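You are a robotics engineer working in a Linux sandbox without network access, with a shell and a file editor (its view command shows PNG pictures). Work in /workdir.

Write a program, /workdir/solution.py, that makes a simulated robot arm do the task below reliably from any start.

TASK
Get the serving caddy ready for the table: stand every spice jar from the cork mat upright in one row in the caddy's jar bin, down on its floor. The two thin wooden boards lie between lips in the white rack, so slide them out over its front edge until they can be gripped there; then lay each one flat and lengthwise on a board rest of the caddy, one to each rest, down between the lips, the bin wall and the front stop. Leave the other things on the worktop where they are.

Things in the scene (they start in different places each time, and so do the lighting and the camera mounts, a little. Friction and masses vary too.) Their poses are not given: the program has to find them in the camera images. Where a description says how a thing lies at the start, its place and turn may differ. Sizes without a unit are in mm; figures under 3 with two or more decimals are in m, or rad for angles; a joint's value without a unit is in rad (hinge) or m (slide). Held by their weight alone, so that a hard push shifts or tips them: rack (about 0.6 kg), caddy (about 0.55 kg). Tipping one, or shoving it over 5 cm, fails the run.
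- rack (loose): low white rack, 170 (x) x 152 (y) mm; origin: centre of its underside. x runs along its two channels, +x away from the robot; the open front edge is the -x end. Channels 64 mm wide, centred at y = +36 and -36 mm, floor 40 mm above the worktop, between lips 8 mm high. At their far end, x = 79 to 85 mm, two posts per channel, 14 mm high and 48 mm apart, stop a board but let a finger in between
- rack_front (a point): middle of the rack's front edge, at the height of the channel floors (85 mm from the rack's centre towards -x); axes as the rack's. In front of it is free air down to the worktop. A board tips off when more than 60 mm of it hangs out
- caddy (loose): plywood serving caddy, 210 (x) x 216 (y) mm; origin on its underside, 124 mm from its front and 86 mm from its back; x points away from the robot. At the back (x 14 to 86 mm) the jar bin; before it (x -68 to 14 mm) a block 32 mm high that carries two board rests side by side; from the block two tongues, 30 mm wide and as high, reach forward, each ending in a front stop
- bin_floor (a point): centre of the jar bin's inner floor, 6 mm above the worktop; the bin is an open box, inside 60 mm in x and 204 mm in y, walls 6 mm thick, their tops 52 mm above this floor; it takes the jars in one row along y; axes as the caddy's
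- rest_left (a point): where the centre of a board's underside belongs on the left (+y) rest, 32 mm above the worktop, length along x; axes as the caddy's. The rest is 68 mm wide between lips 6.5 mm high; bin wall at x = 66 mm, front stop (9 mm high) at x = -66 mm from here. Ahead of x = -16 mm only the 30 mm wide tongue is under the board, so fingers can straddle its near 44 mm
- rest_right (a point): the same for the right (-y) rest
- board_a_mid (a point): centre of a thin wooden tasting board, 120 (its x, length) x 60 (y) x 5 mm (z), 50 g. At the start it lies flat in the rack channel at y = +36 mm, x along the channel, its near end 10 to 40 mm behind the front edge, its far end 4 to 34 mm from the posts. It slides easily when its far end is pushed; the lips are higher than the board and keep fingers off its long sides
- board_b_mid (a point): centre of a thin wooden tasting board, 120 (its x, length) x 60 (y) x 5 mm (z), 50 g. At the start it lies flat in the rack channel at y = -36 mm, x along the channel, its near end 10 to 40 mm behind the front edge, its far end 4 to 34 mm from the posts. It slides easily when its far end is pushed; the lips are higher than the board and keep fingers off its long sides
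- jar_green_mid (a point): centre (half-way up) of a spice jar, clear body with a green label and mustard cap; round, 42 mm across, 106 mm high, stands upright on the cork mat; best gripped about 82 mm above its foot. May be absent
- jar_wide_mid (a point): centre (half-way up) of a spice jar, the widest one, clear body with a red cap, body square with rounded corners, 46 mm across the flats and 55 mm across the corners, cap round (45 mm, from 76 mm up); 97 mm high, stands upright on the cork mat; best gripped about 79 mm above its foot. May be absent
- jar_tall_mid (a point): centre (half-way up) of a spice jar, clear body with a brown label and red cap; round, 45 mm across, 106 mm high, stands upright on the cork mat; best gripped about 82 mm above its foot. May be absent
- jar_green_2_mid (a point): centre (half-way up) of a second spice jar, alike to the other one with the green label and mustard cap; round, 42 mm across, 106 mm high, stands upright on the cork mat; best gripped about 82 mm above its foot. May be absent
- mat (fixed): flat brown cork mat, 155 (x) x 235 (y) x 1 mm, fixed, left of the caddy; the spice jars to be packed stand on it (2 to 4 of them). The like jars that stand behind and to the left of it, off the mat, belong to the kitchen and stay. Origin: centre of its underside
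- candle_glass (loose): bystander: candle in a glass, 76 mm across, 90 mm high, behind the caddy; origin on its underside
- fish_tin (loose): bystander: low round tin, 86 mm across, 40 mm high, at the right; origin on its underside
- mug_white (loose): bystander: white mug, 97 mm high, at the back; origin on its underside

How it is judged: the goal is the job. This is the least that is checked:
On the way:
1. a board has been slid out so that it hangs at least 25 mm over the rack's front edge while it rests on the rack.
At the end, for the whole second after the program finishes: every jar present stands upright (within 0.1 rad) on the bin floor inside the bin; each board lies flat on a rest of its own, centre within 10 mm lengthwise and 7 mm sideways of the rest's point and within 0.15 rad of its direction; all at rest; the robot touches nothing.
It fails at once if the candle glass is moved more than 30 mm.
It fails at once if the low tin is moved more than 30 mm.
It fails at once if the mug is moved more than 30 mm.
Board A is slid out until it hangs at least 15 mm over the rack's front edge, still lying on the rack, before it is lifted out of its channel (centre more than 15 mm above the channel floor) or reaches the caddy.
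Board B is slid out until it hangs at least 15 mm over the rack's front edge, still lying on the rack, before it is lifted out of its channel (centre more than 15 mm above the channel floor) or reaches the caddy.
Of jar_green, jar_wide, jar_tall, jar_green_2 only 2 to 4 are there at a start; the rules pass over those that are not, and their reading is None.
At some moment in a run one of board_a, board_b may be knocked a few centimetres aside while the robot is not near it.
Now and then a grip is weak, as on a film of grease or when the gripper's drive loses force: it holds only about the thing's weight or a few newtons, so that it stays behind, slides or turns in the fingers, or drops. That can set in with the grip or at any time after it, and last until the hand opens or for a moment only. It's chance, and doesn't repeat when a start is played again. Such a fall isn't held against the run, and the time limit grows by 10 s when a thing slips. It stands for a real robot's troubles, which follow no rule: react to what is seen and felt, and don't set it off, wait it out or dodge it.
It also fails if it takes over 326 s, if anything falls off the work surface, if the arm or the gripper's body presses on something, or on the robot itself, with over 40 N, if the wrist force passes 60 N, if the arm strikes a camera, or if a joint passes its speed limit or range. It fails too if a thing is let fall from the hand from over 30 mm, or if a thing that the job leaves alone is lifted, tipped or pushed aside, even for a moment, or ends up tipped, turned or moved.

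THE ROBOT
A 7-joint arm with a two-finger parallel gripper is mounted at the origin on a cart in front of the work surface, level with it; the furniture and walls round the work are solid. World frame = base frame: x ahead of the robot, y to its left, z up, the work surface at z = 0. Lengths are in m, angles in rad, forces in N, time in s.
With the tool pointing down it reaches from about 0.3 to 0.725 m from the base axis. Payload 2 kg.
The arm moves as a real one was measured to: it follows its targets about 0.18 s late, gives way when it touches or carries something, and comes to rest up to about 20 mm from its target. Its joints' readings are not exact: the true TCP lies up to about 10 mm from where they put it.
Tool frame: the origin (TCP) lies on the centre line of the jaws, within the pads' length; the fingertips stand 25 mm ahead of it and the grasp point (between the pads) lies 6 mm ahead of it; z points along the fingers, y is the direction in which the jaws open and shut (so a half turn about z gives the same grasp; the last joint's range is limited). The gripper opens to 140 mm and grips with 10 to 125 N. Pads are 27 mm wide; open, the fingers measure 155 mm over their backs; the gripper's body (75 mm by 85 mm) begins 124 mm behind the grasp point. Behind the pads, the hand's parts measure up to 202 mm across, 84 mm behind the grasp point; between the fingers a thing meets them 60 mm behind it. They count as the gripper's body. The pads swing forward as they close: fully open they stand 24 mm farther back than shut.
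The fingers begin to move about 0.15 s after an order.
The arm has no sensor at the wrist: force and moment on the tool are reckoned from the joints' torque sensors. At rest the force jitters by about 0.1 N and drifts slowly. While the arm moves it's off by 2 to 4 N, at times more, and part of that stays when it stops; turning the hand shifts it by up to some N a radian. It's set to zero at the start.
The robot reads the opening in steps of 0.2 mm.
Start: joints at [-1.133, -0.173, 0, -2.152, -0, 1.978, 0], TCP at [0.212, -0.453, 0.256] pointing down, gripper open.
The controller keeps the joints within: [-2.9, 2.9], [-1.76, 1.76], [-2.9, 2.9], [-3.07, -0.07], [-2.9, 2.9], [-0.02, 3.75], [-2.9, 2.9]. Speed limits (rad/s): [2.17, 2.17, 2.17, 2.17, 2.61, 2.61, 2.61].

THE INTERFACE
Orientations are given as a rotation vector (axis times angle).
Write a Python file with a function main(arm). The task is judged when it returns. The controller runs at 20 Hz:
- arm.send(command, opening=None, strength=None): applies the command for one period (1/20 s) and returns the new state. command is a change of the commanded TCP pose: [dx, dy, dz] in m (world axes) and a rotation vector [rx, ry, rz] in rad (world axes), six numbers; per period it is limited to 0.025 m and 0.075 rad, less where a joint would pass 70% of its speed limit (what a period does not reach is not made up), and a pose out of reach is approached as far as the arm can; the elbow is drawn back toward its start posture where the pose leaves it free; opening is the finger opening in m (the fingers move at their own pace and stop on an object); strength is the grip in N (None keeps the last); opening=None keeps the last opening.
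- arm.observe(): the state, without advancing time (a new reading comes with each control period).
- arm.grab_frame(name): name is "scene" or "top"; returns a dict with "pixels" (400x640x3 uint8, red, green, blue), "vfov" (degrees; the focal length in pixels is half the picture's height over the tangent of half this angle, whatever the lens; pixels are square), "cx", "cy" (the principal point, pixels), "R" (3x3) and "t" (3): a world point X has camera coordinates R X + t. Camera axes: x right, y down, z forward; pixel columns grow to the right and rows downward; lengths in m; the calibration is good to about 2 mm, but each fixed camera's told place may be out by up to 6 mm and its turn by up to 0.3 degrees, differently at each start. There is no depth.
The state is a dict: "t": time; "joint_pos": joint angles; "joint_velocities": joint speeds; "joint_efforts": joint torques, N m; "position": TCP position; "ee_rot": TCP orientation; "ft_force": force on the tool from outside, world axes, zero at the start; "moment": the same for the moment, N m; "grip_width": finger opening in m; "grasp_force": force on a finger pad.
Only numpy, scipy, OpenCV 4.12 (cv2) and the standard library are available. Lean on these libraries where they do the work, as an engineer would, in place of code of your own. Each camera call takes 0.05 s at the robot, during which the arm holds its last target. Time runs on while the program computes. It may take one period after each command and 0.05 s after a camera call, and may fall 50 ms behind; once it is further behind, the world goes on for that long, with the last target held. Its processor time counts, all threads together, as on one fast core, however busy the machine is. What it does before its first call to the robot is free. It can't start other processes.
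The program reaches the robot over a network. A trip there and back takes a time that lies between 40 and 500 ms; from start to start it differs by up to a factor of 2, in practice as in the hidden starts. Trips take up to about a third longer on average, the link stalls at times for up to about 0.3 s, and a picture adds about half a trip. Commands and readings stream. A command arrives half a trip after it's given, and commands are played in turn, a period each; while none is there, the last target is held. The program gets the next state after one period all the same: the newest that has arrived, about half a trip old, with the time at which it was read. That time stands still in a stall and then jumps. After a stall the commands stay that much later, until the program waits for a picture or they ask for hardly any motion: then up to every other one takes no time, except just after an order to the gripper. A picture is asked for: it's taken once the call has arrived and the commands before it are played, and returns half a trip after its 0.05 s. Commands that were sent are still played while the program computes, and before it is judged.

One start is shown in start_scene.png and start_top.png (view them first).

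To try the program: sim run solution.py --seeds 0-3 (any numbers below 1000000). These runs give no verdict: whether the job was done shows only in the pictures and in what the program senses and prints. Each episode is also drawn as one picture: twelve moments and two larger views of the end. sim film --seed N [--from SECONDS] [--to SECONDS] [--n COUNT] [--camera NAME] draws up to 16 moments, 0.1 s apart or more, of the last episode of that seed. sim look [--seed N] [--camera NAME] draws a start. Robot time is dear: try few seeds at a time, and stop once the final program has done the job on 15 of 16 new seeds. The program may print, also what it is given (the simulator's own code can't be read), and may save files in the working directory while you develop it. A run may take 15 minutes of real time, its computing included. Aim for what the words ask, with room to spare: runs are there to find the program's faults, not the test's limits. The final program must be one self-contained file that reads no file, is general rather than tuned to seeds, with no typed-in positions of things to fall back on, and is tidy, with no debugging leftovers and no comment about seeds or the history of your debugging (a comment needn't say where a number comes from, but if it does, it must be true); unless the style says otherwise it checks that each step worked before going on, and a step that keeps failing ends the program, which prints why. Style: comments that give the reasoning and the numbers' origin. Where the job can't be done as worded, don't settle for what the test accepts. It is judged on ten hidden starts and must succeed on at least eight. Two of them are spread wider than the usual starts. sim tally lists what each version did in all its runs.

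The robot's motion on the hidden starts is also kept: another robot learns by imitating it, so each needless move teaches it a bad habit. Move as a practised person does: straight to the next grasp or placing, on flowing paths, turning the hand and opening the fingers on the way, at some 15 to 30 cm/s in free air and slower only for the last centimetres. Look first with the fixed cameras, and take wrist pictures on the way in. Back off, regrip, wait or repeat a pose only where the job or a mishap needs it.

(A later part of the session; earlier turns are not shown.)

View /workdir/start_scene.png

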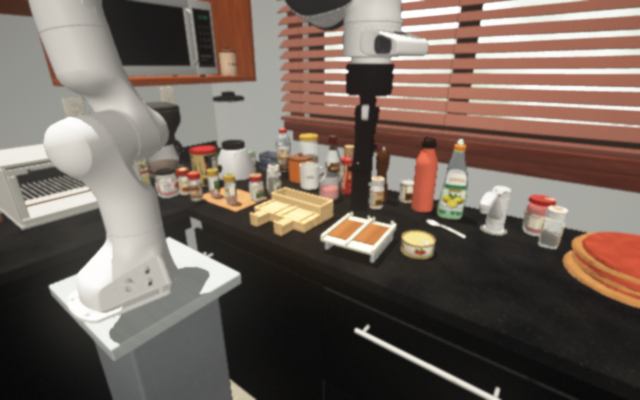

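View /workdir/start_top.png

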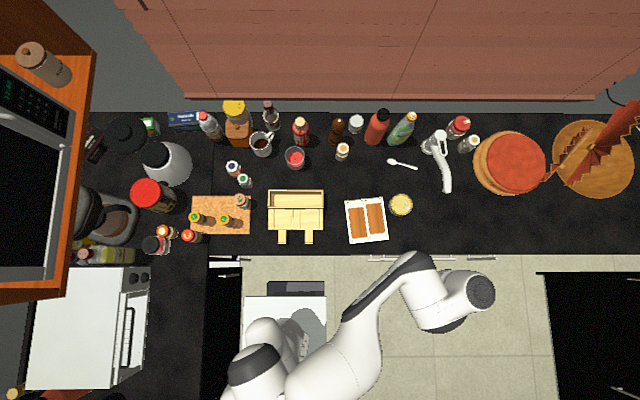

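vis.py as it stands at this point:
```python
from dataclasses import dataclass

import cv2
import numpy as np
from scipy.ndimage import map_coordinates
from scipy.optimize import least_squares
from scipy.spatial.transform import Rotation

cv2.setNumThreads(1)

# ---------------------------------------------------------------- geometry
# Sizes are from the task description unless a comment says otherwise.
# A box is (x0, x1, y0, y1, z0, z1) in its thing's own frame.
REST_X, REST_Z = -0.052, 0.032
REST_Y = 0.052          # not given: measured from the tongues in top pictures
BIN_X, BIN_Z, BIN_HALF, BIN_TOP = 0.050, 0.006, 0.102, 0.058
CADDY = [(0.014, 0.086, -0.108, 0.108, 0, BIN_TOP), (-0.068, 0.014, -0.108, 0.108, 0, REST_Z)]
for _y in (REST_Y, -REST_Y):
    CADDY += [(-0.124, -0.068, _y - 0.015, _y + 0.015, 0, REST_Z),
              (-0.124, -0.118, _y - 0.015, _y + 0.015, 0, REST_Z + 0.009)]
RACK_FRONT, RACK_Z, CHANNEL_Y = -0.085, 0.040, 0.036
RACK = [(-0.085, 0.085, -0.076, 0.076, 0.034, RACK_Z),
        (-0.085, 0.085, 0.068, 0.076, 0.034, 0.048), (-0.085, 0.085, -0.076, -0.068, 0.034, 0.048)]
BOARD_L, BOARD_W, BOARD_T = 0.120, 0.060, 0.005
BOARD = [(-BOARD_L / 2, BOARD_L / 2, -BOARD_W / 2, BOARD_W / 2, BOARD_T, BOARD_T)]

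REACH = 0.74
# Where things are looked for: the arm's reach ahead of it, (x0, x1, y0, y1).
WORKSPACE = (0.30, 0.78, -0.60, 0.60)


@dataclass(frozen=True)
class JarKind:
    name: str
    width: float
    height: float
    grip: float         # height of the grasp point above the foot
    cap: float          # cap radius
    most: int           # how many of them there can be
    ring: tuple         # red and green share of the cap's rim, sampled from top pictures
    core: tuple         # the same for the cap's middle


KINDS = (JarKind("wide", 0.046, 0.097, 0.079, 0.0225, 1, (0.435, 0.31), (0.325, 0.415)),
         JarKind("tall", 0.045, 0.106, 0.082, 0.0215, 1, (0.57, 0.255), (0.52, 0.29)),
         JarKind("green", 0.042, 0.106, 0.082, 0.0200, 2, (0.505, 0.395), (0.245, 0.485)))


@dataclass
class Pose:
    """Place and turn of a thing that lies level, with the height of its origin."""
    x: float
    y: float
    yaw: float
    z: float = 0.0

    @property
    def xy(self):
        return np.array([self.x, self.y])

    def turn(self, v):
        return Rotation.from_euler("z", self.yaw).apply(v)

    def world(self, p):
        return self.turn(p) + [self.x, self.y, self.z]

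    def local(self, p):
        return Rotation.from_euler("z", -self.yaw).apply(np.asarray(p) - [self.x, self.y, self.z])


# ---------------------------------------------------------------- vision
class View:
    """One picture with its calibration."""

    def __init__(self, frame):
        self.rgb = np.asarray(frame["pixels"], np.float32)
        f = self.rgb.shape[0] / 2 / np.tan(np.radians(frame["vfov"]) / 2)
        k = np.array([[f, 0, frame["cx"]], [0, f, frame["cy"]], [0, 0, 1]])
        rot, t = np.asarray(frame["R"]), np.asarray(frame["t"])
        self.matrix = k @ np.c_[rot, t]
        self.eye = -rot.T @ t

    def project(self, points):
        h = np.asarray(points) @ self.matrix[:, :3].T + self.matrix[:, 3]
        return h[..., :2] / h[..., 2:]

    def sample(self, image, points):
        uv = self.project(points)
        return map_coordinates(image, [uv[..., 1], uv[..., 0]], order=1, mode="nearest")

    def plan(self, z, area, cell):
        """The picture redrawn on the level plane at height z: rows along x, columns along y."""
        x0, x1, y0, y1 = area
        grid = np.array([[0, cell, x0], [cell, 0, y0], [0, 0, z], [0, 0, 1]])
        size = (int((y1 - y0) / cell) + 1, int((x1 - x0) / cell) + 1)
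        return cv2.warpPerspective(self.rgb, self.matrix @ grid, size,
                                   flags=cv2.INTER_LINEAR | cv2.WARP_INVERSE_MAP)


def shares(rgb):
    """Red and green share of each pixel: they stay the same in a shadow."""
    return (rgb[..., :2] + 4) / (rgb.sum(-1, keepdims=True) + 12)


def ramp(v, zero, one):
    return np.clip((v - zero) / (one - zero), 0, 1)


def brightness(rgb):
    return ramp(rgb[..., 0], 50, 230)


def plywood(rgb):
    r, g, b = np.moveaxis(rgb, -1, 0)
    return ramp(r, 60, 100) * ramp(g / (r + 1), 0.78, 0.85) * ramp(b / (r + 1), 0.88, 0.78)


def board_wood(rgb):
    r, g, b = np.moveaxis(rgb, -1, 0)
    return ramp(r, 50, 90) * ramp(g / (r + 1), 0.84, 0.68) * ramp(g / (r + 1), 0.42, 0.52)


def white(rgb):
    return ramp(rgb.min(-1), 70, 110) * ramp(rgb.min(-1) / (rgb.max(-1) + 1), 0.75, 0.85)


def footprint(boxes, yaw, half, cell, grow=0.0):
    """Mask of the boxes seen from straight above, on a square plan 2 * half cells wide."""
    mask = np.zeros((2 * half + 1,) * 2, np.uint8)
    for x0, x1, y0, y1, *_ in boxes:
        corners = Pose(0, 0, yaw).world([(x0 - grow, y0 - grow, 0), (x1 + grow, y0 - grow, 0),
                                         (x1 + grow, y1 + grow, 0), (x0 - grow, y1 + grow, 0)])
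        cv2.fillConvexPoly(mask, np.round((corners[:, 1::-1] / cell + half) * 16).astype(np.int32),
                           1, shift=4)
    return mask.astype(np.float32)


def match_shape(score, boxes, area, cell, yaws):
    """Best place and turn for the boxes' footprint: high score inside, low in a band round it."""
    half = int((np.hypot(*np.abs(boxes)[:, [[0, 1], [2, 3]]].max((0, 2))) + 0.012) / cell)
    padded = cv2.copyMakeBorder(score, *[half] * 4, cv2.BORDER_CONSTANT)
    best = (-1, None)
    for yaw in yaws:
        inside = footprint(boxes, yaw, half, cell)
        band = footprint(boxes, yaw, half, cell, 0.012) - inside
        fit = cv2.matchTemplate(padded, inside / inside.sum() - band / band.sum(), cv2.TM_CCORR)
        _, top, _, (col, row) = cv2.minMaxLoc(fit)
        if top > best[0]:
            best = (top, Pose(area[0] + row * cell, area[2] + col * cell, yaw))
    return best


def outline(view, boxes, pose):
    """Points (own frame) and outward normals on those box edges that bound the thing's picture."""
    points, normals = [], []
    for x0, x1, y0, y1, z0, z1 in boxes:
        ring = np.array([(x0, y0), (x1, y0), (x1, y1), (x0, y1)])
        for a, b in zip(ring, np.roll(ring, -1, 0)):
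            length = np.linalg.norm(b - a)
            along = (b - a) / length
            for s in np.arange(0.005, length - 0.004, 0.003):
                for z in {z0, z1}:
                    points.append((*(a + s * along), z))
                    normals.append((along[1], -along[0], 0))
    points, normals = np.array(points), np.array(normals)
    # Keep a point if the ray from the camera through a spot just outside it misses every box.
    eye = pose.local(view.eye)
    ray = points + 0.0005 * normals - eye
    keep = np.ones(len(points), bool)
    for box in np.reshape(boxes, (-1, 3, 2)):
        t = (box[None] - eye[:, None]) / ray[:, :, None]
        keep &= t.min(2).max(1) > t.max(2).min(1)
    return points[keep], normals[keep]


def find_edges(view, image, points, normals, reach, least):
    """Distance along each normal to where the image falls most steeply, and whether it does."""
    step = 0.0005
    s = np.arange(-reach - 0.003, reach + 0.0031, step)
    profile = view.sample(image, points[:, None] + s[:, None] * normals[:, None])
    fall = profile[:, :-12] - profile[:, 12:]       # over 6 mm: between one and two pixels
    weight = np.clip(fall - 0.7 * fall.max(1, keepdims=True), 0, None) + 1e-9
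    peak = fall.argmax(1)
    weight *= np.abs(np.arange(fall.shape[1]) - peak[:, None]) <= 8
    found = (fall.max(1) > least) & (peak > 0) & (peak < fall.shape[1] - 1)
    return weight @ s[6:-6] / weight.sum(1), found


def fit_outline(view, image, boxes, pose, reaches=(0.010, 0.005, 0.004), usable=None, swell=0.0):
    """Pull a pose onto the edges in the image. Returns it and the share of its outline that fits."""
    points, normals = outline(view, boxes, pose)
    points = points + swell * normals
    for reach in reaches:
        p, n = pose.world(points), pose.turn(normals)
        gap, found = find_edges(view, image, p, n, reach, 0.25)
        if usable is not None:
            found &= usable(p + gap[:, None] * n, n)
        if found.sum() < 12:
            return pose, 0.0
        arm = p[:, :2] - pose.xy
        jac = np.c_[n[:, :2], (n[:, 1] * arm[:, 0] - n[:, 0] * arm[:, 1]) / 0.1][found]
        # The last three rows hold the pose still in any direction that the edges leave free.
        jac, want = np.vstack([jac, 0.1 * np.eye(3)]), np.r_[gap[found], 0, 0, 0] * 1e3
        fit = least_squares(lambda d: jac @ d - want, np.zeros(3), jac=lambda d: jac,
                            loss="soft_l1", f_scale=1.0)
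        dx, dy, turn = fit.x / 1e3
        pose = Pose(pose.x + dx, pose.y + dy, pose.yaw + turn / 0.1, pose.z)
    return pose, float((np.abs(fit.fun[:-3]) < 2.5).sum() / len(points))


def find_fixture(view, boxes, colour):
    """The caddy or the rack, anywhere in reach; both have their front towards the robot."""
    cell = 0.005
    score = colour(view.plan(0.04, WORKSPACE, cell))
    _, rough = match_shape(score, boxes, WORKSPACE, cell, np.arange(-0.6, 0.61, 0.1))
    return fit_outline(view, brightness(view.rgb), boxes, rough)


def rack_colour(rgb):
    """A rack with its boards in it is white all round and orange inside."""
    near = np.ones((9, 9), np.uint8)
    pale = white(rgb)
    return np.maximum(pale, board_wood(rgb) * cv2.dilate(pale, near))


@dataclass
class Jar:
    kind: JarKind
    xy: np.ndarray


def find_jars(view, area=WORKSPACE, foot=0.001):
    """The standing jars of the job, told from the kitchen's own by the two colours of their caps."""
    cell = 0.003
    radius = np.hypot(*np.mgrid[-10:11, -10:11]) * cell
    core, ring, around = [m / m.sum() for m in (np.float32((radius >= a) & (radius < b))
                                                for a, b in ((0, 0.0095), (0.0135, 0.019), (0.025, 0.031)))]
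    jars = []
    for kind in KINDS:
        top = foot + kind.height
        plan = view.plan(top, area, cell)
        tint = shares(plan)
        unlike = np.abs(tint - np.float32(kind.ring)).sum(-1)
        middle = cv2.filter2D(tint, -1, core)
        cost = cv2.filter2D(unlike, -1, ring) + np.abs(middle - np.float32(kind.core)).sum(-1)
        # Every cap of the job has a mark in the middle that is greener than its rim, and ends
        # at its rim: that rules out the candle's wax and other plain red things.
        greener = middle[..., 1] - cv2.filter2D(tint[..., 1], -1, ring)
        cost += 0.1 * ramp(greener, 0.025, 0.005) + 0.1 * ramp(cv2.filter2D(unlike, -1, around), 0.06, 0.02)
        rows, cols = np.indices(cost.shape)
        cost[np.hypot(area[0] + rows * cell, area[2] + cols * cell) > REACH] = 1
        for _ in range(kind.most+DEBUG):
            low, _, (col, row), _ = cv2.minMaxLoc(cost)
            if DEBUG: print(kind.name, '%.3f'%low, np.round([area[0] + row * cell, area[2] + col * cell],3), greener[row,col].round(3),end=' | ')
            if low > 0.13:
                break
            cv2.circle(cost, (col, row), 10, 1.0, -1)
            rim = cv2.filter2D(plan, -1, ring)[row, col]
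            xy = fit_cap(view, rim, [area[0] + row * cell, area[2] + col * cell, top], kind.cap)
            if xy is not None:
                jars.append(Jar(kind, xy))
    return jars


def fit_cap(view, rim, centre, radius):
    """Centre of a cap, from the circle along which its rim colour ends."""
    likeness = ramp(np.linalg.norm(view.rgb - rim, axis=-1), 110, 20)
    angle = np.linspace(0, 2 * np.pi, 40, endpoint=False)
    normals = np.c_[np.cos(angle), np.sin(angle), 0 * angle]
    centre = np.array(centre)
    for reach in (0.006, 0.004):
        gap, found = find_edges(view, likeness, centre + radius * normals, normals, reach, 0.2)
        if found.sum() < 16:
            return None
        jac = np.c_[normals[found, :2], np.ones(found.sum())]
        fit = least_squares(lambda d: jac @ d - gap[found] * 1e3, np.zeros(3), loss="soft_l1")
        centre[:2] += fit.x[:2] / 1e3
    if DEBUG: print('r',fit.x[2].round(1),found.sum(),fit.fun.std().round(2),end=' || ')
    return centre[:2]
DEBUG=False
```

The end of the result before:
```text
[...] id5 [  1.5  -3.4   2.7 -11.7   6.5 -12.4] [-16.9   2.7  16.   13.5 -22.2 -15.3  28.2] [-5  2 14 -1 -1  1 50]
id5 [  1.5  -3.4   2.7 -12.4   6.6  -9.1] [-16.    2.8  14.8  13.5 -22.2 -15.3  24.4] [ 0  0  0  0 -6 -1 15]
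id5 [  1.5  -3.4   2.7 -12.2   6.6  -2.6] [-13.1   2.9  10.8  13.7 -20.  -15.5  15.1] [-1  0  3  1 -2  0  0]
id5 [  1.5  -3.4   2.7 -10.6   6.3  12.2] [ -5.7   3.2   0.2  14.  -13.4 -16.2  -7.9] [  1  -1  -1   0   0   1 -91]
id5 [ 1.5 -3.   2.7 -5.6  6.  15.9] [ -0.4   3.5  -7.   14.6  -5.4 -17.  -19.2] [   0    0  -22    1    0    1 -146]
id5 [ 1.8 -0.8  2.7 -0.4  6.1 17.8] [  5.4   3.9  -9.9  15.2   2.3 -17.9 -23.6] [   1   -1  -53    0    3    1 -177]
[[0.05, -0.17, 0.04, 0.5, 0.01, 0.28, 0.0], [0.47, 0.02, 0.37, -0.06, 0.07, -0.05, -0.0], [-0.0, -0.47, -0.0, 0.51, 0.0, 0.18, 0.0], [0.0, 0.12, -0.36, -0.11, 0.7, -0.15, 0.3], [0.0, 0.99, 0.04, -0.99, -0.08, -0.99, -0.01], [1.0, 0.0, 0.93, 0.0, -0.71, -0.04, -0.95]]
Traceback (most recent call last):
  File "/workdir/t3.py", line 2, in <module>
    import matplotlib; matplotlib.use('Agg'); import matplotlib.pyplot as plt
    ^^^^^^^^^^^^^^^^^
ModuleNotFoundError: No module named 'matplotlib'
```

```bash
cd /workdir; python3 - <<'E'
import re
s=open('vis.py').read()
s=re.sub(r'\n *if DEBUG:.*','',s).replace('+DEBUG','').replace('DEBUG=False\n','')
s+='''

def far_end(view, rack, side):
    """Where the board in a channel ends, in the rack's x; None if the channel looks empty."""
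    xs = np.arange(-0.085, 0.088, 0.001)
    lanes = [rack.world(np.c_[xs, 0 * xs + side * CHANNEL_Y + dy, 0 * xs + RACK_Z + BOARD_T])
             for dy in np.linspace(-0.02, 0.02, 9)]
    wood = np.sort(view.sample(board_wood(view.rgb), np.array(lanes)), 0)[4:].mean(0)
    solid = np.flatnonzero(np.convolve(wood > 0.5, np.ones(6), "full")[:len(xs)] == 6)
    return xs[solid[-1]] if len(solid) else None


def find_fingertip(view, tcp, rot):
    """How far (x, y) the shut fingers stand from where tcp and rot put them.

    They must be in front of a board: the black tip is matched against the bright wood round it.
    """
    cell, half, search = 0.001, 30, 25
    corners = tcp + rot.apply([(x, y, z) for x in (-PAD / 2, PAD / 2)
                               for y in (-FINGER, FINGER) for z in (TIP - 0.04, TIP)])
    tip = tcp + rot.apply([PAD / 2, 0, TIP])
    flat = view.eye + (corners - view.eye) * ((tip[2] - view.eye[2]) / (corners[:, 2:] - view.eye[2]))
    hull = cv2.convexHull(np.round(((flat - tip)[:, 1::-1] / cell + half) * 16).astype(np.int32))
    inside = cv2.fillConvexPoly(np.zeros((2 * half + 1,) * 2, np.uint8), hull, 1, shift=4)
    band = cv2.dilate(inside, np.ones((13, 13), np.uint8)) - inside
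    # Only the last 12 mm count: behind them the knuckles widen the outline.
    ahead = rot.apply([1, 0, 0])[:2] / np.linalg.norm(rot.apply([1, 0, 0])[:2])
    front = np.tensordot(ahead, np.mgrid[-half:half + 1, -half:half + 1] * cell, 1) > -0.012
    inside, band = np.float32(inside * front), np.float32(band * front)
    size = (half + search + 0.01) * cell
    plan = view.plan(tip[2], (tip[0] - size, tip[0] + size, tip[1] - size, tip[1] + size), cell)
    dark = ramp(plan[..., 0], 130, 30)
    fit = cv2.matchTemplate(dark, inside / inside.sum() - band / band.sum(), cv2.TM_CCORR)
    _, score, _, (col, row) = cv2.minMaxLoc(fit)
    return (np.array([row, col]) - search) * cell, score
'''
s=s.replace("REACH = 0.74","PAD, FINGER, TIP = 0.027, 0.0075, 0.025\nREACH = 0.74")
open('vis.py','w').write(s)
E
cat > mot.py <<'E'


# ---------------------------------------------------------------- motion
PERIOD = 0.05
FAST, BRISK, SLOW = 0.28, 0.14, 0.045       # m/s: free air, near things, the last centimetres
ACCELERATION = 0.8
# A hand pose is (x, y, z, yaw, lean): the TCP, the turn about the vertical, and how far the hand
# leans back about its jaw axis. These weights turn a change of pose into a path length.
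METRIC = np.array([1, 1, 1, 0.22, 0.35])


def attitude(yaw, lean):
    return Rotation.from_euler("xyz", [np.pi, -lean, yaw])


def hand_pose(point, yaw, lean, along=(0, 0, 0)):
    """The hand pose that puts the spot 'along' (tool frame) on a point."""
    return np.r_[point - attitude(yaw, lean).apply(along), yaw, lean]


def raised(pose, dz):
    return pose + [0, 0, dz, 0, 0]


def at_height(pose, z):
    return raised(pose, z - pose[2])


def wrap(angle, about=0.0, period=2 * np.pi):
    return (angle - about + period / 2) % period - period / 2 + about


def plan_path(start, legs):
    """Poses, their distance along the path and their speed, for legs (pose, speed, corner radius)."""
    poses, speeds, here = [start], [legs[0][1]], start
    for i, (goal, speed, radius) in enumerate(legs):
        stop, arc = goal, []
        if i + 1 < len(legs) and radius > 0:
            back, on = here - goal, legs[i + 1][0] - goal
            lengths = np.linalg.norm([back * METRIC, on * METRIC], axis=1) + 1e-9
            stop = goal + back * min(radius / lengths[0], 1)
            leave = goal + on * min(radius / lengths[1], 0.6)
            u = np.linspace(0, 1, 21)[1:, None]
            arc = list((1 - u) ** 2 * stop + 2 * u * (1 - u) * goal + u ** 2 * leave)
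        count = int(np.linalg.norm((stop - here) * METRIC) / 0.002) + 2
        part = list(np.linspace(here, stop, count)[1:]) + arc
        poses += part
        speeds += [speed] * len(part)
        here = poses[-1]
    poses, speeds = np.array(poses), np.array(speeds, float)
    keep = np.r_[True, np.linalg.norm(np.diff(poses, axis=0) * METRIC, axis=1) > 1e-7]
    poses, speeds = poses[keep], speeds[keep]
    steps = np.diff(poses, axis=0) * METRIC
    ds = np.linalg.norm(steps, axis=1)
    bend = np.linalg.norm(np.diff(steps / ds[:, None], axis=0), axis=1) / (ds[1:] + ds[:-1]) * 2
    speeds[1:-1] = np.minimum(speeds[1:-1], np.sqrt(1.5 * ACCELERATION / (bend + 1e-6)))
    speeds[-1] = 0.02
    for i in range(len(ds) - 1, -1, -1):
        speeds[i] = min(speeds[i], np.sqrt(speeds[i + 1] ** 2 + 2 * ACCELERATION * ds[i]))
    return poses, np.r_[0, np.cumsum(ds)], speeds


class Hand:
    """Streams smooth paths to the arm and trims away what friction and sag leave of them.

    Poses handed in and out are in the top camera's world; 'offset' is what must be added to the
    arm's own reading to get there. The reference is kept in the arm's terms.
    """
    # The reading trails the reference by about 0.3 s (0.18 s of arm and a network trip).
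    LAGS = np.array([0.16, 0.21, 0.26, 0.31, 0.38, 0.48])
    GAIN = 2.2          # 1/s: well below the 1 / lag at which the trim would start to swing

    def __init__(self, arm):
        self.arm = arm
        self.state = arm.observe()
        self.offset = np.zeros(3)
        self.sent = (np.array(self.state["position"]), self.rotation)
        self.ref = np.r_[self.sent[0], self.rotation.as_euler("xyz")[2], 0.0]
        self.trim = np.zeros(6)
        self.trimming = np.ones(6)
        self.times, self.refs = [self.state["t"] - 1], [self.ref]
        self.forces = [0.0]
        self.order = {}
        self.watch = None

    @property
    def rotation(self):
        return Rotation.from_rotvec(self.state["ee_rot"])

    @property
    def position(self):
        return self.state["position"] + self.offset

    @property
    def pose(self):
        _, pitch, yaw = self.rotation.as_euler("xyz")
        return np.r_[self.position, wrap(yaw, self.ref[3]), -pitch]

    @property
    def target(self):
        return self.ref + np.r_[self.offset, 0, 0]

    @property
    def width(self):
        return self.state["grip_width"]

    @property
    def push(self):
        """Upward force on the tool, averaged over two readings."""
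        return np.mean(self.forces[-2:])

    def spot(self, along):
        return self.position + self.rotation.apply(along)

    def fingers(self, opening, strength=None):
        self.order = {"opening": opening, "strength": strength}

    def look(self):
        view = View(self.arm.grab_frame("top"))
        self.state = self.arm.observe()
        return view

    def expected(self, t):
        index = np.searchsorted(self.times, t - self.LAGS + PERIOD / 2, "right") - 1
        return np.mean([self.refs[max(i, 0)] for i in index], axis=0)

    def step(self):
        """Send the reference for one period."""
        position = self.ref[:3] + self.trim[:3]
        rotation = Rotation.from_rotvec(self.trim[3:]) * attitude(*self.ref[3:])
        shift, turn = position - self.sent[0], (rotation * self.sent[1].inv()).as_rotvec()
        shift *= min(1, 0.02 / (np.linalg.norm(shift) + 1e-9))
        turn *= min(1, 0.07 / (np.linalg.norm(turn) + 1e-9))
        self.sent = (self.sent[0] + shift, Rotation.from_rotvec(turn) * self.sent[1])
        before = self.state["t"]
        self.times.append(max(self.times[-1] + PERIOD, before))
        self.refs.append(self.ref)
        self.state = self.arm.send(np.r_[shift, turn], **self.order)
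        self.order = {}
        if self.state["t"] > before:
            self.forces.append(self.state["ft_force"][2])
            self.adjust_trim()
        if self.watch:
            self.watch()

    def adjust_trim(self):
        now, soon = self.expected(self.state["t"]), self.expected(self.state["t"] + 0.1)
        turned = attitude(*now[3:])
        scale = np.array([1, 1, 1, 0.25, 0.25, 0.25])
        error = scale * np.r_[now[:3] - self.state["position"], (turned * self.rotation.inv()).as_rotvec()]
        speed = scale * np.r_[soon[:3] - now[:3], (attitude(*soon[3:]) * turned.inv()).as_rotvec()] / 0.1
        # The lag varies, so an error along the path means little while the arm is under way.
        error -= speed * (error @ speed) / (speed @ speed + 0.02 ** 2)
        gain = self.GAIN / (1 + (speed @ speed) / 0.2 ** 2)
        change = gain * PERIOD * np.clip(error, -0.01, 0.01) * self.trimming
        self.trim = np.clip(self.trim * scale + change, -0.035, 0.035) / scale

    def move(self, *legs, until=None):
        """Flow through the legs (pose, speed, corner radius). True if 'until' cut the move short."""
        shift = np.r_[self.offset, 0, 0]
        poses, along, speeds = plan_path(self.ref, [(p - shift, v, r) for p, v, r in legs])
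        s = speed = 0.0
        while s < along[-1]:
            speed = min(speed + ACCELERATION * PERIOD, np.interp(s + speed * PERIOD / 2, along, speeds))
            s += speed * PERIOD
            self.ref = np.array([np.interp(s, along, column) for column in poses.T])
            self.step()
            if until and until():
                return True
        return False

    def wait(self, done, limit):
        """Hold the reference until done() or for 'limit' seconds."""
        for _ in range(round(limit / PERIOD)):
            if done():
                return True
            self.step()
        return done()

    def arrive(self, sideways, height, limit=1.5):
        """Wait until the arm has caught up with the reference to within these distances."""
        def there():
            error = self.pose - self.target
            return (np.hypot(*error[:2]) < sideways and abs(error[2]) < height
                    and np.abs(error[3:]).max() < max(0.015, 5 * sideways))
        return self.wait(there, limit)

    def lower(self, *legs, force=3.0):
        """Go down along the legs until something bears 'force'. True if something did."""
        self.trimming[2] = 0
        start = len(self.forces) - 1

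        def bears():
            # The reading drifts, so it is compared with its own level earlier in this descent.
            earlier = self.forces[start:][-24:]
            return self.push - np.median(earlier[:max(2, len(earlier) // 2)]) > force

        touched = self.move(*legs, until=bears) or self.wait(bears, 0.5)
        self.trimming[2] = 1
        return touched

    def relax(self):
        """Take the reference back to the height where the hand is, so that it stops pressing."""
        self.ref = at_height(self.ref, self.state["position"][2])
        self.refs[-12:] = [at_height(r, self.ref[2]) for r in self.refs[-12:]]

    def grip(self, strength):
        """Shut the fingers; returns the width at which they came to a stop."""
        self.fingers(0.0, strength)
        widths = []

        def stopped():
            widths.append(self.width)
            return self.width < 0.01 or (len(widths) > 4 and np.ptp(widths[-3:]) < 0.0005
                                         and self.state["grasp_force"] > 1)
        self.wait(stopped, 1.5)
        return self.width

    def release(self, opening):
        self.watch = None
        self.fingers(opening)
        return self.wait(lambda: self.width > opening - 0.006, 1.5)
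E
cat > job.py <<'E'


# ---------------------------------------------------------------- the job
class Mishap(Exception):
    """A step did not work; the job looks again and goes on from what it sees."""


def log(*a): print(*[np.round(x,4).tolist() if isinstance(x,(np.ndarray,float,list)) else x for x in a])

OVERHANG = 0.045
HOLD = 0.017
BOARD_SPOT = (0, 0, 0.007)
JAR_SPOT = (0, 0, 0.006)
HEEL = (-PAD / 2, 0, TIP)


def lean_limit(point, yaw):
    """The most that the hand can lean back at a point before the elbow is folded up."""
    for lean in np.arange(0.5, 0.0, -0.025):
        axis = attitude(yaw, lean).apply([0, 0, 1])
        v = point - 0.326 * axis - [0, 0, 0.333]
        if np.hypot(np.linalg.norm(np.cross(v, axis)) - 0.088, v @ axis) > 0.235:
            return lean
    return 0.0


class Job:
    def __init__(self, arm):
        self.hand = Hand(arm)
        self.bin_error = np.zeros(2)
        self.placed = []

    def t(self): return '[%.1f]'%self.hand.state['t']

    def survey(self):
        view = self.view = self.hand.look()
        self.caddy, q1 = find_fixture(view, CADDY, plywood)
        self.rack, q2 = find_fixture(view, RACK, rack_colour)
        self.jars = find_jars(view)
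        self.ends = {side: far_end(view, self.rack, side) for side in (1, -1)}
        log(self.t(), self.caddy, self.rack, q1, q2, self.ends, [(j.kind.name, j.xy.round(3)) for j in self.jars])

    def refit(self, view):
        edges = brightness(view.rgb)
        for name, boxes in (("caddy", CADDY), ("rack", RACK)):
            old = getattr(self, name)
            pose, share = fit_outline(view, edges, boxes, old)
            log('   refit', name, share, (pose.xy - old.xy) * 1e3, pose.yaw - old.yaw)

    def watch_grip(self, width):
        def watch():
            if self.hand.width < width - 0.008:
                self.hand.watch = None
                raise Mishap("it slipped from the fingers")
        self.hand.watch = watch

    def slide_out(self, side):
        hand, rack = self.hand, self.rack
        y, top = side * CHANNEL_Y, RACK_Z + BOARD_T
        spot = rack.world([self.ends[side] - 0.05, y, top])
        last = rack.world([RACK_FRONT + 0.025, y, top + TIP])
        lean = min(np.arctan2(spot[0] - self.view.eye[0], self.view.eye[2]) + 0.28, lean_limit(last, rack.yaw))
        touch = hand_pose(spot, rack.yaw, lean, HEEL)
        hand.fingers(0.0, 40)
        legs = [(raised(touch, 0.05), FAST, 0.04), (raised(touch, 0.016), BRISK, 0)]
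        if hand.target[2] < touch[2] + 0.04:
            legs.insert(0, (at_height(hand.target, touch[2] + 0.05), BRISK, 0.02))
        hand.move(*legs)
        hand.arrive(0.008, 0.012)
        log(self.t(), 'above board', (hand.pose - hand.target) * 1e3, 'lean', lean)
        if not hand.lower((raised(touch, -0.025), SLOW, 0)):
            raise Mishap("no board under the fingertip")
        hand.trimming[:] = 0
        view = hand.look()
        hand.offset[2] += top - hand.spot(HEEL)[2]
        shift, score = find_fingertip(view, hand.position, hand.rotation)
        hand.offset[:2] += shift
        end = far_end(view, rack, side)
        log(self.t(), 'touch', hand.offset * 1e3, score, end, (hand.pose - hand.target) * 1e3, hand.state['ft_force'])
        self.refit(view)
        hand.ref = at_height(hand.ref, hand.state["position"][2] - 0.011)
        way = end - BOARD_L - (RACK_FRONT - OVERHANG)
        start = rack.local(hand.spot(HEEL))[0]
        goal = hand.target + np.r_[rack.turn([-way - 0.03, 0, 0]), 0, 0]
        def out():
            return start - rack.local(hand.spot(HEEL))[0] > way - 0.009
        mid = hand.target + np.r_[rack.turn([-way + 0.005, 0, 0]), 0, 0]
        hand.move((mid, 0.10, 0), (goal, 0.035, 0), until=out) or hand.wait(out, 0.5)
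        log(self.t(), 'dragged', way, start - rack.local(hand.spot(HEEL))[0], (hand.pose - hand.target) * 1e3, hand.state['ft_force'])
        hand.ref = np.r_[hand.state["position"][:2] + rack.turn([-0.006, 0, 0])[:2], hand.ref[2:]]
        hand.relax()
        hand.step()
        view = hand.look()
        end = far_end(view, rack, side)
        shift, score = find_fingertip(view, hand.position, hand.rotation)
        log(self.t(), 'overhang', RACK_FRONT - end + BOARD_L, shift * 1e3, score, start - rack.local(hand.spot(HEEL))[0])
        hand.trimming[:] = 1
        self.ends[side] = end

    def move_board(self, side, rest):
        hand, rack, caddy = self.hand, self.rack, self.caddy
        hold = rack.world([self.ends[side] - BOARD_L + HOLD, side * CHANNEL_Y, RACK_Z + BOARD_T / 2])
        drop = caddy.world([REST_X - BOARD_L / 2 + HOLD, rest * REST_Y, REST_Z + BOARD_T / 2])
        lean = min(0.35, lean_limit(hold, rack.yaw), lean_limit(drop, caddy.yaw))
        grasp = hand_pose(hold, rack.yaw, lean, BOARD_SPOT)
        up = hand.target[2] + 0.02
        hand.move((at_height(hand.target, up), BRISK, 0.012), (at_height(grasp, up), BRISK, 0), until=lambda: hand.ref[2] + hand.offset[2] > up - 0.008)
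        hand.fingers(0.085)
        hand.move((at_height(grasp, up), BRISK, 0.015), (raised(grasp, 0.03), BRISK, 0))
        hand.arrive(0.005, 0.02)
        hand.move((grasp, 0.08, 0))
        hand.arrive(0.003, 0.003)
        log(self.t(), 'at grasp', (hand.pose - hand.target) * 1e3, 'lean', lean)
        hand.trimming[:] = 0
        width = hand.grip(40)
        hand.trimming[:] = 1
        log(self.t(), 'gripped', width, hand.state['grasp_force'], (hand.pose - hand.target) * 1e3)
        if abs(width - BOARD_W) > 0.004:
            raise Mishap("the board is not between the fingers")
        self.watch_grip(width)
        lean = hand.pose[4]
        frame = Pose(*hand.spot(BOARD_SPOT)[:2], rack.yaw)
        centre = rack.world([self.ends[side] - BOARD_L / 2, side * CHANNEL_Y, 0])
        ahead, below = frame.local(centre)[0], hand.spot(BOARD_SPOT)[2] - RACK_Z

        def put(ahead, aside=0.0):
            return hand_pose(self.caddy.world([REST_X - ahead, rest * REST_Y - aside, REST_Z + below]),
                             self.caddy.yaw, lean, BOARD_SPOT)
        place = put(ahead)
        up = place[2] + 0.052
        hand.move((at_height(hand.target, up), BRISK, 0.02), (at_height(place, up), FAST, 0.04), (raised(place, 0.034), BRISK, 0))
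        hand.arrive(0.003, 0.005)
        view = hand.look()
        spot = hand.spot(BOARD_SPOT)
        frame = Pose(*spot[:2], hand.pose[3])
        guess = Pose(*frame.world([ahead, 0, 0])[:2], frame.yaw, spot[2] - below)
        seen, share = fit_outline(view, board_wood(view.rgb), BOARD, guess, usable=lambda p, n: guess.local(p)[:, 0] > -0.01)
        miss = seen.world([0.035, 0, 0]) - guess.world([0.035, 0, 0])
        log(self.t(), 'hover', (hand.pose - hand.target) * 1e3, 'miss', miss * 1e3, seen.yaw - guess.yaw, share)
        self.refit(view)
        hand.offset[:2] += miss[:2]
        place = put(ahead)
        hand.move((raised(place, 0.026), SLOW, 0.005), (raised(place, 0.014), SLOW, 0))
        hand.arrive(0.002, 0.02)
        log(self.t(), 'gate', (hand.pose - hand.target) * 1e3)
        touched = hand.lower((raised(place, -0.015), SLOW, 0))
        log(self.t(), 'down', touched, (hand.pose - place) * 1e3)
        hand.relax()
        hand.release(0.082)

    def move_jar(self, jar, y):
        hand, kind = self.hand, jar.kind
        yaw = self.caddy.yaw + np.pi / 2
        grasp = hand_pose(np.r_[jar.xy, 0.001 + kind.grip], yaw, 0, JAR_SPOT)
        up = 0.165
        hand.move((at_height(hand.target, up), FAST, 0.03), (at_height(grasp, up), FAST, 0.03), (at_height(grasp, 0.135), BRISK, 0))
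        hand.fingers(0.074)
        hand.arrive(0.006, 0.03)
        hand.move((grasp, BRISK, 0))
        hand.arrive(0.003, 0.004)
        log(self.t(), kind.name, 'at grasp', (hand.pose - hand.target) * 1e3)
        hand.trimming[:] = 0
        hand.fingers(0.0, 40)
        hand.step()
        view = hand.look()
        width = hand.grip(40)
        hand.trimming[:] = 1
        log(self.t(), 'gripped', width, hand.state['grasp_force'], (hand.pose - hand.target) * 1e3)
        if width < kind.width - 0.008:
            raise Mishap("the jar is not between the fingers")
        self.watch_grip(width)
        foot = hand.rotation.inv().apply(np.r_[jar.xy, 0.001] - hand.position)
        foot[1] = 0
        lean = hand.pose[4]
        place = hand_pose(self.caddy.world([BIN_X, y, BIN_Z]), yaw, lean, foot)
        entry = place + np.r_[self.caddy.turn([0, 0.0, 0]), 0, 0]
        up = place[2] + 0.125
        hand.move((at_height(hand.target, up), FAST, 0.02), (at_height(entry, up), FAST, 0.03), (raised(entry, 0.064), BRISK, 0))
        hand.arrive(0.003, 0.03)
        log(self.t(), 'gate', (hand.pose - hand.target) * 1e3, hand.width)
        touched = hand.lower((raised(entry, 0.04), 0.08, 0.01), (raised(place, 0.008), 0.10, 0), (raised(place, -0.015), SLOW, 0))
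        log(self.t(), 'down', touched, (hand.pose - place) * 1e3, 'y', y)
        hand.relax()
        hand.release(0.066)

    def run(self):
        hand = self.hand
        self.survey()
        try:
            for side in (1, -1):
                self.slide_out(side)
                self.move_board(side, side)
            jars = sorted(self.jars, key=lambda j: j.xy[1])
            gap = (2 * BIN_HALF - sum(j.kind.width for j in jars)) / (len(jars) + 1)
            y = -BIN_HALF
            for jar in jars:
                y += gap + jar.kind.width
                self.move_jar(jar, y - jar.kind.width / 2)
        except Mishap as e:
            log(self.t(), 'MISHAP', e)
        hand.move((at_height(hand.target, 0.2), FAST, 0.04), (np.array([0.36, 0.25, 0.22, hand.target[3], 0]), FAST, 0))
        hand.arrive(0.02, 0.02)
        view = hand.look()
        self.refit(view)
        for j in find_jars(view, foot=BIN_Z): log(j.kind.name, (self.caddy.local(np.r_[j.xy, 0]) - [BIN_X, 0, 0]) * 1e3)
        for rest in (1, -1):
            g = Pose(*self.caddy.world([REST_X, rest * REST_Y, 0])[:2], self.caddy.yaw, REST_Z)
            b, q = fit_outline(view, board_wood(view.rgb), BOARD, g)
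            log('board', g.local(b.world([0, 0, 0])) * 1e3, b.yaw - g.yaw, q)


def main(arm):
    Job(arm).run()
E
cat > rec.py <<'E'


_main = main
def main(arm):
    import pickle
    class Rec:
        def __init__(s): s.log=[]; s.pics=[]
        def observe(s): return arm.observe()
        def send(s,c,**k):
            st=arm.send(c,**k); s.log.append((c,k,st)); return st
        def grab_frame(s,n):
            f=arm.grab_frame(n); s.pics.append((n,f,arm.observe())); return f
    r=Rec()
    try: _main(r)
    finally:
        k=int(abs(r.pics[0][1]['t'][0])*1e7)%100000
        pickle.dump((r.log,r.pics),open(f'data/r_{k}.pkl','wb')); print('KEY',k)
E
cat vis.py mot.py job.py rec.py > dev.py; sim run dev.py --seeds 1-2
```

```text
seed 1: stopped at 0.22 s: the program stopped with an error, or used up its computing time (0.22 s)
  peaks (forces smoothed over 0.04 s; joint_speed as a share of its limit): {'wrist_N': 0.05, 'joint_speed': 0.0}
  printed:
    Traceback (most recent call last):
      File "/workdir/dev.py", line 762, in main
        try: _main(r)
             ~~~~~^^^
      File "/workdir/dev.py", line 748, in main
        Job(arm).run()
        ~~~~~~~~~~~~^^
      File "/workdir/dev.py", line 723, in run
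        self.survey()
        ~~~~~~~~~~~^^
      File "/workdir/dev.py", line 576, in survey
        log(self.t(), self.caddy, self.rack, q1, q2, self.ends, [(j.kind.name, j.xy.round(3)) for j in self.jars])
        ~~~^^^^^^^^^^^^^^^^^^^^^^^^^^^^^^^^^^^^^^^^^^^^^^^^^^^^^^^^^^^^^^^^^^^^^^^^^^^^^^^^^^^^^^^^^^^^^^^^^^^^^^^
      File "/workdir/dev.py", line 543, in log
        def log(*a): print(*[np.round(x,4).tolist() if isinstance(x,(np.ndarray,float,list)) else x for x in a])
                             ~~~~~~~~^^^^^
    ValueError: setting an array element with a sequence. The requested array has an inhomogeneous shape after 2 dimensions. The detected shape was (4, 2) + inhomogeneous part.
    KEY 70545
seed 2: stopped at 0.22 s: the program stopped with an error, or used up its computing time (0.22 s)
  peaks (forces smoothed over 0.04 s; joint_speed as a share of its limit): {'wrist_N': 0.05, 'joint_speed': 0.0}
  printed:
    Traceback (most recent call last):
      File "/workdir/dev.py", line 762, in main
        try: _main(r)
             ~~~~~^^^
      File "/workdir/dev.py", line 748, in main
        Job(arm).run()
        ~~~~~~~~~~~~^^
      File "/workdir/dev.py", line 723, in run
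        self.survey()
        ~~~~~~~~~~~^^
      File "/workdir/dev.py", line 576, in survey
        log(self.t(), self.caddy, self.rack, q1, q2, self.ends, [(j.kind.name, j.xy.round(3)) for j in self.jars])
        ~~~^^^^^^^^^^^^^^^^^^^^^^^^^^^^^^^^^^^^^^^^^^^^^^^^^^^^^^^^^^^^^^^^^^^^^^^^^^^^^^^^^^^^^^^^^^^^^^^^^^^^^^^
      File "/workdir/dev.py", line 543, in log
        def log(*a): print(*[np.round(x,4).tolist() if isinstance(x,(np.ndarray,float,list)) else x for x in a])
                             ~~~~~~~~^^^^^
    ValueError: setting an array element with a sequence. The requested array has an inhomogeneous shape after 2 dimensions. The detected shape was (4, 2) + inhomogeneous part.
    KEY 59586
2 run
```

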